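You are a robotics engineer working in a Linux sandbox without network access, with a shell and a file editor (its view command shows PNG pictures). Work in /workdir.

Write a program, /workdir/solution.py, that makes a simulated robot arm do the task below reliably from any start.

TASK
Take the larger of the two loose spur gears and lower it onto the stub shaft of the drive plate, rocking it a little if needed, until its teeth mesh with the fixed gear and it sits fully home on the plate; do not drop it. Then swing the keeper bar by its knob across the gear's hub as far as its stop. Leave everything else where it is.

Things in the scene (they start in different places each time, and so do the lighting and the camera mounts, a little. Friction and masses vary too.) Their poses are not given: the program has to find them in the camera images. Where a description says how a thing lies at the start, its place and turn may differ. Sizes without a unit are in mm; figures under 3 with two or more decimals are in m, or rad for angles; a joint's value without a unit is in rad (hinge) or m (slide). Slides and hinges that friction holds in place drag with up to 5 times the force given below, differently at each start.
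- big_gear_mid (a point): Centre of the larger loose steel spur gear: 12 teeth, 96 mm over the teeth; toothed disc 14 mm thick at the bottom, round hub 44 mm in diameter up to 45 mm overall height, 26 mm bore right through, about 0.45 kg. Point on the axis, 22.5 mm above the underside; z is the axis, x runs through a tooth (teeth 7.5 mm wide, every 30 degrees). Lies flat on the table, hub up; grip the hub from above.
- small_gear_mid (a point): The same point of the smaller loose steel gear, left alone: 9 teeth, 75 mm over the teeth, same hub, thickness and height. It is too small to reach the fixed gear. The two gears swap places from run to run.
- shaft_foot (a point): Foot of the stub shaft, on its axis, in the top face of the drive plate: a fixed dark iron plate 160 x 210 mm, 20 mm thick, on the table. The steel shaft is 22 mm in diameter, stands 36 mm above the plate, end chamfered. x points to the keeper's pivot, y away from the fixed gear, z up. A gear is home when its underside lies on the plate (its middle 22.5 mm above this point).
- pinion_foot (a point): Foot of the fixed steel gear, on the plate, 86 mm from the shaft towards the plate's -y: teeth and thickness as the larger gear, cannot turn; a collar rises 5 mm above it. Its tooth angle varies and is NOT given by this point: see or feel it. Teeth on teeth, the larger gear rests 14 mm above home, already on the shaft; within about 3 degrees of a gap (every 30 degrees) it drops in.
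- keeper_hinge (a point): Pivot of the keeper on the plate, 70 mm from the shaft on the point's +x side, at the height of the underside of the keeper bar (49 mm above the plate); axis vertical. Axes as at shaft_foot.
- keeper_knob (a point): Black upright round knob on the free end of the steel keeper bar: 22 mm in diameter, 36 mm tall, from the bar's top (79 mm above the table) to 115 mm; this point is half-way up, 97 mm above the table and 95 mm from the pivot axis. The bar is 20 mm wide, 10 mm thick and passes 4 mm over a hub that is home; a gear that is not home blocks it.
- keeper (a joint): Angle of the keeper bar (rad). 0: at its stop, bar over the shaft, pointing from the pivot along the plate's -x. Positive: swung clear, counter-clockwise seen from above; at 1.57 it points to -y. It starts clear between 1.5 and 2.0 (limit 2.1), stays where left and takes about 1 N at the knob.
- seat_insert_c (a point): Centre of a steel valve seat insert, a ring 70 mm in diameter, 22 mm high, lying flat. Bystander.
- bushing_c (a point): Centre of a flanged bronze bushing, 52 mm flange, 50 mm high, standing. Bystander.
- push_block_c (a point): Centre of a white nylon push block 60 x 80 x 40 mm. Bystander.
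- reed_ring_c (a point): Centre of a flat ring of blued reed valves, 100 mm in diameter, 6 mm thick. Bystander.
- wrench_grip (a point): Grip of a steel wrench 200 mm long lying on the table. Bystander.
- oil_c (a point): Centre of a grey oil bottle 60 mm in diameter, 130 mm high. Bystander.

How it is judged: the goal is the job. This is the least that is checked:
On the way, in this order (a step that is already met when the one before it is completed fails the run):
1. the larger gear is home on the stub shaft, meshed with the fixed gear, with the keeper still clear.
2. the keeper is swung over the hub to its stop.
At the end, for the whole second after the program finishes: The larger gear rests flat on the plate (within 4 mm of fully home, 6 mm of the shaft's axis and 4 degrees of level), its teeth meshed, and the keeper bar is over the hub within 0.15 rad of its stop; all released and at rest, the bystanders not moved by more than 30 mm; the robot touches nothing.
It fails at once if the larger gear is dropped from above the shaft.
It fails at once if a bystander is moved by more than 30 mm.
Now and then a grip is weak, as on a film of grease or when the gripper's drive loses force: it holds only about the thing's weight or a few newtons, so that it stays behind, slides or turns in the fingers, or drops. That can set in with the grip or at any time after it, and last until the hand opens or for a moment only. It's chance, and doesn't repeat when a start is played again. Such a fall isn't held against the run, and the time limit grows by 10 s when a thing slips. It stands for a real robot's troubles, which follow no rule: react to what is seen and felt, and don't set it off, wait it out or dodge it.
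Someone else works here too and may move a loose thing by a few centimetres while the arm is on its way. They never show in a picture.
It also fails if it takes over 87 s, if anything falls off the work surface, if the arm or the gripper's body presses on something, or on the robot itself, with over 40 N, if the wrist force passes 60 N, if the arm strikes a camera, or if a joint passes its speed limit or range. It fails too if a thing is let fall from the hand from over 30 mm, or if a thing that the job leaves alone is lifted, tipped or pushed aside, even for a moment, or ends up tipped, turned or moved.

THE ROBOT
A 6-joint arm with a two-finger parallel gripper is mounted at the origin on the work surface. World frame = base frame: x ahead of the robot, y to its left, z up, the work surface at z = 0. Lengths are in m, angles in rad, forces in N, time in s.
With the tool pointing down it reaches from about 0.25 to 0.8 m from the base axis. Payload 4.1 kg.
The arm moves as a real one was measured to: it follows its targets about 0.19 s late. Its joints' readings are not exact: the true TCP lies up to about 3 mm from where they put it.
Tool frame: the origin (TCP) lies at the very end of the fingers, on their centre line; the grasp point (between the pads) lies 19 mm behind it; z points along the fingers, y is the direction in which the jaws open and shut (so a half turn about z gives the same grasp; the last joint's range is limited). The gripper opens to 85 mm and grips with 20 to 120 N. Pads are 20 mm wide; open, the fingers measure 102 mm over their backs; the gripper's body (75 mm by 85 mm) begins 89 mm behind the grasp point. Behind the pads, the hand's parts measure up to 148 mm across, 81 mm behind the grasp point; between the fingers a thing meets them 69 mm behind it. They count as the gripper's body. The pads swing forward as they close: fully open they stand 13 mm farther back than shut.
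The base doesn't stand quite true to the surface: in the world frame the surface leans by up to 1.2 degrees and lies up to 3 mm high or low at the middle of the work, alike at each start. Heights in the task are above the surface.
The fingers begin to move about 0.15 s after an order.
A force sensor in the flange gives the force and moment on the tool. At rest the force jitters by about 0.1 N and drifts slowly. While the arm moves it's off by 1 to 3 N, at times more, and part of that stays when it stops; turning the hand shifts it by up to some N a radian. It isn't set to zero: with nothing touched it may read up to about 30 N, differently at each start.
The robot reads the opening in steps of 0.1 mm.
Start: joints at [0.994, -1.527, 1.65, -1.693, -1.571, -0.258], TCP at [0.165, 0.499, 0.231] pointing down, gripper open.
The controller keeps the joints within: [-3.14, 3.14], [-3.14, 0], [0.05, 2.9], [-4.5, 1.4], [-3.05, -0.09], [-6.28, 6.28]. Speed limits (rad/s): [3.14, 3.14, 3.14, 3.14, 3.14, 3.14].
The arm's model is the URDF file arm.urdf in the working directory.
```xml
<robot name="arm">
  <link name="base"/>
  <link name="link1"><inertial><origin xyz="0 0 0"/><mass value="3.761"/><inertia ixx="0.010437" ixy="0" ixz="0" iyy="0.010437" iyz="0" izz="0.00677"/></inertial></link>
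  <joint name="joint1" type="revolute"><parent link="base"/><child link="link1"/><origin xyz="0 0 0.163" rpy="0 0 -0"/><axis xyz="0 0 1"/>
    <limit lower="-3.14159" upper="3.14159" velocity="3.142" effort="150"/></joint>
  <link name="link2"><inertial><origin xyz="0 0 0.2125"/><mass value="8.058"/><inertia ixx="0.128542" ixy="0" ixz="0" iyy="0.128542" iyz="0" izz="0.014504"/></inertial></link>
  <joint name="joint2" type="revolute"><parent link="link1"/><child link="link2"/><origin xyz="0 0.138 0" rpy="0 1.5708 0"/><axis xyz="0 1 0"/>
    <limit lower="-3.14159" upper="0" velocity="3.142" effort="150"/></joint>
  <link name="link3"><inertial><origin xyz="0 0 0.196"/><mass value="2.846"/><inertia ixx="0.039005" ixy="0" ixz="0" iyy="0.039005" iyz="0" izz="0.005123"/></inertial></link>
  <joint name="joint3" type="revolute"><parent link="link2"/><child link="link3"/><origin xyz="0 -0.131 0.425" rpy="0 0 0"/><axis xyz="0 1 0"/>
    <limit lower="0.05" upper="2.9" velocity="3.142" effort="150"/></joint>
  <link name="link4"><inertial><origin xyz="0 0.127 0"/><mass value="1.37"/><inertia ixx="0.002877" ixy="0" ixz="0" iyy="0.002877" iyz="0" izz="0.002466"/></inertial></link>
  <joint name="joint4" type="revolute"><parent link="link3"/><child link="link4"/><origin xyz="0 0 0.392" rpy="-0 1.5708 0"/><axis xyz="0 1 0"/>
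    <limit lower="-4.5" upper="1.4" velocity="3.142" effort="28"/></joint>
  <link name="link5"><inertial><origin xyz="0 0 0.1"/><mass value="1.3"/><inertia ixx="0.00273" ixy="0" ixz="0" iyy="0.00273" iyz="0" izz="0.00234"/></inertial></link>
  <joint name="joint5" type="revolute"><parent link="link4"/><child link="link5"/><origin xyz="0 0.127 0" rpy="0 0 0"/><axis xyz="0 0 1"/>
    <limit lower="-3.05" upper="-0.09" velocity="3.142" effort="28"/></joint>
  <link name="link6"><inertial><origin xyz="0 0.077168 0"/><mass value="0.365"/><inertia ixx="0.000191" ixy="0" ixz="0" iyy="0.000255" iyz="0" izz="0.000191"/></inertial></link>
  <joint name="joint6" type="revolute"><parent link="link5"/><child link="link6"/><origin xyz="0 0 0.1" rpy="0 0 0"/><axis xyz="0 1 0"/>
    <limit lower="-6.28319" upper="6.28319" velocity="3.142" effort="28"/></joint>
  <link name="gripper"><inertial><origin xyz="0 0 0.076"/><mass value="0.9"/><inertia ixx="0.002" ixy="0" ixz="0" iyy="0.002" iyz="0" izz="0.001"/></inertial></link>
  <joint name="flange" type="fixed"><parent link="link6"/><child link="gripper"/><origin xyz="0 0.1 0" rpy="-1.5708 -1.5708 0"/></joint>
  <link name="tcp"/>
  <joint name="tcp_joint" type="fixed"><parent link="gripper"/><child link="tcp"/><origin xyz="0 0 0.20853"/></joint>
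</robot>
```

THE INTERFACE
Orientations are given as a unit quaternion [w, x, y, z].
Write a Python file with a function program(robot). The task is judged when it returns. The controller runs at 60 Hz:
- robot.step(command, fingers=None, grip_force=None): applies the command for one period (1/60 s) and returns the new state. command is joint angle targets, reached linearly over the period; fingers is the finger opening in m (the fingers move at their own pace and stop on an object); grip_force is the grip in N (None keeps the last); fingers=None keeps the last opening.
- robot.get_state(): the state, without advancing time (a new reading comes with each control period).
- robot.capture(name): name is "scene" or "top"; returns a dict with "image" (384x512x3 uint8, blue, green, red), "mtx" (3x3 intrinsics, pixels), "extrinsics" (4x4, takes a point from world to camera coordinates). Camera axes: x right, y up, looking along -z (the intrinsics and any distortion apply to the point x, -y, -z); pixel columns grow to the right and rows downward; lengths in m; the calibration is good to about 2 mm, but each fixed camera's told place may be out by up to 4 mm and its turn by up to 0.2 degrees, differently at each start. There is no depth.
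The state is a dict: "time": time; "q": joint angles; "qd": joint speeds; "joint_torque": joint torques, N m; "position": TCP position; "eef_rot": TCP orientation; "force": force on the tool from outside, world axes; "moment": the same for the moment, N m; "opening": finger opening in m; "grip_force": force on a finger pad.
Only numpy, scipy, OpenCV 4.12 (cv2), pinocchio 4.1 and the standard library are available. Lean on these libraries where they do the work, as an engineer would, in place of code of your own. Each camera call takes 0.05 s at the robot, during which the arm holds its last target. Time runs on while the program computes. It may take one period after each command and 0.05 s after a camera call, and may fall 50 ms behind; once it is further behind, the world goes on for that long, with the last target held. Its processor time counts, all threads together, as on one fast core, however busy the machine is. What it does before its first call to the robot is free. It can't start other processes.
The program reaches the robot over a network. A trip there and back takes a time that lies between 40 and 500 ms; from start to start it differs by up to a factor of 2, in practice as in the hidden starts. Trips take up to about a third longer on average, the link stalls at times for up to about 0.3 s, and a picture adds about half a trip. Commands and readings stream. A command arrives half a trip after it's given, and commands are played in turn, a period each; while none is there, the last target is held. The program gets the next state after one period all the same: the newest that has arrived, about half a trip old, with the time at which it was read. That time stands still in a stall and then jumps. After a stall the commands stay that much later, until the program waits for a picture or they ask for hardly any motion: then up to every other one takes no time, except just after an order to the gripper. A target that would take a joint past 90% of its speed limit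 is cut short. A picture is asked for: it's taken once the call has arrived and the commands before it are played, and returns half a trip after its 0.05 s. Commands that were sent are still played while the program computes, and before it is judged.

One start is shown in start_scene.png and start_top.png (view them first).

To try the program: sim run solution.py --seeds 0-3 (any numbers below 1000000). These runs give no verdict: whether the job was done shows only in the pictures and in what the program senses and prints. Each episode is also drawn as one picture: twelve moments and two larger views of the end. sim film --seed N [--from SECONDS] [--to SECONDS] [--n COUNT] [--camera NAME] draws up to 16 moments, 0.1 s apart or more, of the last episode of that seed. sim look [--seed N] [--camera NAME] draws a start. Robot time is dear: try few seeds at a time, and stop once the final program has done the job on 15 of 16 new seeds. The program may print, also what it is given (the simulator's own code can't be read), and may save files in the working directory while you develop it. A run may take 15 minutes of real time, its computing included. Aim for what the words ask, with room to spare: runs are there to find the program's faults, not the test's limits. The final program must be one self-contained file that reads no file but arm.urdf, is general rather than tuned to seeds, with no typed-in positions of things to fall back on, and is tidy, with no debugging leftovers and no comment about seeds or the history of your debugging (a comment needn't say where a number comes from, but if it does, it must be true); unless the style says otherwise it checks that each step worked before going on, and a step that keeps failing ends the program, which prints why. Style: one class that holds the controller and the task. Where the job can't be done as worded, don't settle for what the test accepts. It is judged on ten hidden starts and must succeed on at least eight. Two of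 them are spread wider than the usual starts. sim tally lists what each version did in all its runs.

View /workdir/start_scene.png

View /workdir/start_top.png

```bash
cd /workdir; ls -la; sim --help; sim run --help; sim look --help; sim film --help; nproc; python3 -V
```

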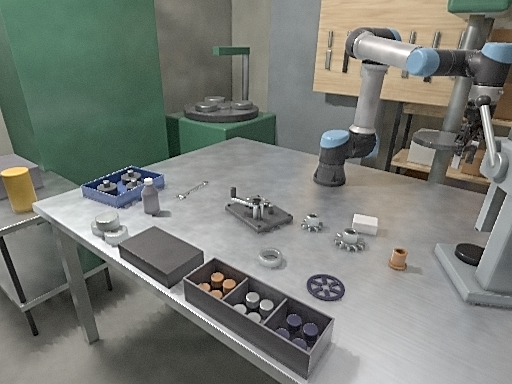

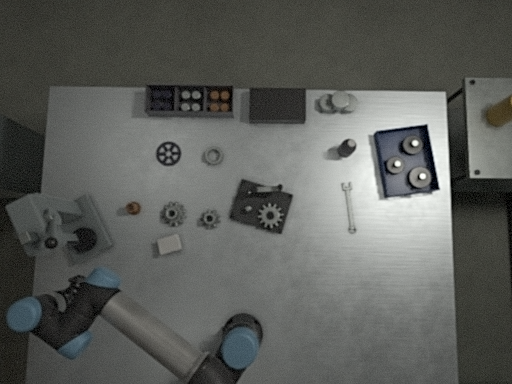

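```text
total 608
drwxr-xr-x  3 agent agent   4096 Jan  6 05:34 .
drwxr-xr-x 23 root  root    4096 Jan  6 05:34 ..
-rw-r--r--  1 agent agent   2854 Jan  1  1970 arm.urdf
drwxr-xr-x  2 agent agent   4096 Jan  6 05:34 pics
-rw-r--r--  1 agent agent 309363 Jan  1  1970 start_scene.png
-rw-r--r--  1 agent agent 293149 Jan  1  1970 start_top.png
usage: sim [-h] {run,look,film,tally} ...

positional arguments:
  {run,look,film,tally}

options:
  -h, --help            show this help message and exit
usage: sim run [-h] [--seeds SEEDS] [--film] program

positional arguments:
  program

options:
  -h, --help     show this help message and exit
  --seeds SEEDS
  --film
usage: sim look [-h] [--seed SEED] [--camera CAMERA]

options:
  -h, --help       show this help message and exit
  --seed SEED
  --camera CAMERA
usage: sim film [-h] [--seed SEED] [--from START] [--to STOP] [--n N]
                [--camera CAMERA]

options:
  -h, --help       show this help message and exit
  --seed SEED
  --from START
  --to STOP
  --n N
  --camera CAMERA
4
Python 3.13.15
```

```bash
cd /workdir; mkdir -p data; cat > grab.py <<'E'
import numpy as np, pickle, time, os
def program(robot):
    s=robot.get_state(); print(s)
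    out={'state':s}
    for n in ['top','scene']:
        out[n]=[]
        for i in range(3):
            t=robot.get_state()['time']; c=robot.capture(n); out[n].append(c); print(n,robot.get_state()['time']-t)
        print({k:v for k,v in c.items() if k!='image'})
    pickle.dump(out,open('data/g_%d.pkl'%int(abs(out['top'][0]['extrinsics'][0,3])*1e6),'wb'))
E
time sim run grab.py --seeds 0-3; ls data pics; sim look --seed 5; sim tally
```

```text
seed 0: ran (2.19 s)
  peaks (forces smoothed over 0.04 s; joint_speed as a share of its limit): {'wrist_N': 0.02, 'joint_speed': 0.0}
  printed:
    {'time': 0.0, 'q': array([ 0.993888, -1.527108,  1.649616, -1.6932  , -1.5708  , -0.25812 ]), 'qd': array([ 0.00136105, -0.00055684, -0.00264266, -0.00054338, -0.00203771,
           -0.00011358]), 'joint_torque': array([ 2.70257267e-01, -2.50866388e+01, -2.29416716e+01, -2.51986837e+00,
            7.51759556e-03,  4.98890191e-03]), 'position': array([0.16454676, 0.49852703, 0.23115494]), 'eef_rot': array([ 2.04738554e-05,  8.10375272e-01,  5.85911184e-01, -4.80126482e-05]), 'force': array([  7.91808656,  15.36486354, -25.74547824]), 'moment': array([ 0.38535332, -0.47488023, -0.16349687]), 'grip_force': 0.0, 'opening': 0.085359}
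    top 0.1083
    top 0.14999999999999997
    top 0.19170000000000004
    {'mtx': array([[402.55184056,   0.        , 258.86841222],
           [  0.        , 402.55184056, 193.34490892],
           [  0.        ,   0.        ,   1.        ]]), 'extrinsics': array([[-0.00592689, -0.99997827,  0.00288656, -0.06272045],
           [ 0.99053101, -0.00547491,  0.13717997, -0.54392279],
           [-0.13716118,  0.00367228,  0.99054193, -1.49155303],
           [ 0.        ,  0.        ,  0.        ,  1.        ]])}
    scene 0.1417
    scene 0.125
    scene 0.14159999999999995
    {'mtx': array([[322.2910319 ,   0.        , 252.63784955],
           [  0.        , 322.2910319 , 192.82559816],
           [  0.        ,   0.        ,   1.        ]]), 'extrinsics': array([[-6.06260205e-01,  7.95266235e-01,  4.23335749e-04,
             3.57961305e-01],
           [-3.73501605e-01, -2.85203655e-01,  8.82697811e-01,
             1.13334677e-01],
           [ 7.02100502e-01,  5.34986439e-01,  4.69940841e-01,
            -1.49466286e+00],
           [ 0.00000000e+00,  0.00000000e+00,  0.00000000e+00,
             1.00000000e+00]])}
seed 1: ran (2.14 s)
  peaks (forces smoothed over 0.04 s; joint_speed as a share of its limit): {'wrist_N': 0.02, 'joint_speed': 0.0}
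  printed:
    {'time': 0.0, 'q': array([ 0.9939  , -1.527096,  1.649604, -1.693212, -1.5708  , -0.258096]), 'qd': array([-0.00021938,  0.00055725, -0.00230558,  0.00031268,  0.00236014,
            0.00188057]), 'joint_torque': array([ 2.72977662e-01, -2.51030890e+01, -2.29354627e+01, -2.51800536e+00,
            2.13801218e-02,  1.16531251e-02]), 'position': array([0.16454557, 0.49853638, 0.23115592]), 'eef_rot': array([ 1.83167680e-05,  8.10378788e-01,  5.85906322e-01, -4.24137759e-05]), 'force': array([  2.32850195, -14.54346204,  -6.63600532]), 'moment': array([-0.15175926,  0.06112969, -0.16757979]), 'grip_force': 0.0, 'opening': 0.085359}
    top 0.1167
    top 0.1333
    top 0.15000000000000002
    {'mtx': array([[402.55184056,   0.        , 258.86841222],
           [  0.        , 402.55184056, 193.34490892],
           [  0.        ,   0.        ,   1.        ]]), 'extrinsics': array([[-2.00667067e-02, -9.99797364e-01, -1.59965942e-03,
            -4.14403150e-02],
           [ 9.89410275e-01, -2.00882258e-02,  1.43748986e-01,
            -5.42594155e-01],
           [-1.43751991e-01,  1.30184926e-03,  9.89612889e-01,
            -1.51252053e+00],
           [ 0.00000000e+00,  0.00000000e+00,  0.00000000e+00,
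             1.00000000e+00]])}
    scene 0.13329999999999997
    scene 0.14170000000000005
    scene 0.13329999999999997
    {'mtx': array([[322.2910319 ,   0.        , 252.63784955],
           [  0.        , 322.2910319 , 192.82559816],
           [  0.        ,   0.        ,   1.        ]]), 'extrinsics': array([[-5.84656201e-01,  8.11280968e-01,  5.62631107e-04,
             3.40069793e-01],
           [-3.67562954e-01, -2.65505341e-01,  8.91293660e-01,
             1.17018562e-01],
           [ 7.23238965e-01,  5.20893563e-01,  4.53426174e-01,
            -1.47829582e+00],
           [ 0.00000000e+00,  0.00000000e+00,  0.00000000e+00,
             1.00000000e+00]])}
seed 2: ran (1.98 s)
  peaks (forces smoothed over 0.04 s; joint_speed as a share of its limit): {'wrist_N': 0.02, 'joint_speed': 0.0}
  printed:
    {'time': 0.0, 'q': array([ 0.993912, -1.527096,  1.649604, -1.6932  , -1.570812, -0.258084]), 'qd': array([-0.00050438, -0.00086966,  0.00109938,  0.00123239,  0.00125274,
           -0.00179407]), 'joint_torque': array([ 2.70302333e-01, -2.51141470e+01, -2.29421618e+01, -2.52011845e+00,
            8.65589493e-03, -9.06552088e-03]), 'position': array([0.16454068, 0.49853324, 0.23115472]), 'eef_rot': array([ 2.60737737e-05,  8.10378787e-01,  5.85906322e-01, -4.58540151e-05]), 'force': array([ -0.59070688,  -5.62772619, -22.06631369]), 'moment': array([ 0.18556986,  0.30440237, -0.08067022]), 'grip_force': 0.0, 'opening': 0.085359}
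    top 0.0833
    top 0.125
    top 0.1
    {'mtx': array([[402.55184056,   0.        , 258.86841222],
           [  0.        , 402.55184056, 193.34490892],
           [  0.        ,   0.        ,   1.        ]]), 'extrinsics': array([[ 0.01464848, -0.9996184 ,  0.02341974, -0.07419449],
           [ 0.98997787,  0.01778951,  0.14009764, -0.54542679],
           [-0.1404608 ,  0.02113281,  0.98986068, -1.51507972],
           [ 0.        ,  0.        ,  0.        ,  1.        ]])}
    scene 0.11669999999999997
    scene 0.12500000000000006
    scene 0.11669999999999991
    {'mtx': array([[322.2910319 ,   0.        , 252.63784955],
           [  0.        , 322.2910319 , 192.82559816],
           [  0.        ,   0.        ,   1.        ]]), 'extrinsics': array([[-0.60394764,  0.79645439, -0.03012708,  0.38082711],
           [-0.38199648, -0.25607708,  0.88797704,  0.12488085],
           [ 0.69951836,  0.54780008,  0.45889992, -1.50260985],
           [ 0.        ,  0.        ,  0.        ,  1.        ]])}
seed 3: ran (1.97 s)
  peaks (forces smoothed over 0.04 s; joint_speed as a share of its limit): {'wrist_N': 0.02, 'joint_speed': 0.0}
  printed:
    {'time': 0.0, 'q': array([ 0.9939  , -1.527096,  1.649604, -1.6932  , -1.570788, -0.258096]), 'qd': array([-0.00088076,  0.00129628, -0.00010385,  0.00168733, -0.00058356,
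           -0.00125737]), 'joint_torque': array([ 2.59802716e-01, -2.51327256e+01, -2.29449880e+01, -2.50604437e+00,
            1.45756723e-02, -1.82804715e-03]), 'position': array([0.16454045, 0.4985353 , 0.23115472]), 'eef_rot': array([ 1.48762159e-05,  8.10378788e-01,  5.85906322e-01, -5.01702313e-05]), 'force': array([ 7.22058741, -0.08366443,  0.56760486]), 'moment': array([-0.0074746 , -0.09322007, -0.043265  ]), 'grip_force': 0.0, 'opening': 0.085359}
    top 0.1
    top 0.10830000000000001
    top 0.10839999999999997
    {'mtx': array([[402.55184056,   0.        , 258.86841222],
           [  0.        , 402.55184056, 193.34490892],
           [  0.        ,   0.        ,   1.        ]]), 'extrinsics': array([[ 0.0232672 , -0.99972221, -0.00375955, -0.05135985],
           [ 0.99283418,  0.02266566,  0.11733102, -0.52322847],
           [-0.11721321, -0.00646258,  0.99308575, -1.5287176 ],
           [ 0.        ,  0.        ,  0.        ,  1.        ]])}
    scene 0.11660000000000004
    scene 0.10839999999999994
    scene 0.11660000000000004
    {'mtx': array([[322.2910319 ,   0.        , 252.63784955],
           [  0.        , 322.2910319 , 192.82559816],
           [  0.        ,   0.        ,   1.        ]]), 'extrinsics': array([[-0.59936673,  0.80036167, -0.01344307,  0.37461052],
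           [-0.37817455, -0.26832213,  0.88599506,  0.12190671],
           [ 0.70550941,  0.53611979,  0.46349978, -1.49783819],
           [ 0.        ,  0.        ,  0.        ,  1.        ]])}
4 run
data:
g_41440.pkl
g_51359.pkl
g_62720.pkl
g_74194.pkl

pics:
picture: /workdir/pics/look_1.png
version 1, grab.py: 4 runs, on seeds 0-3; peak wrist force 0 N, highest fall 0 mm, largest shift of a thing to be left alone 0 mm
The program as it stands hasn't run.

real	0m5.605s
user	0m0.017s
sys	0m0.016s
```

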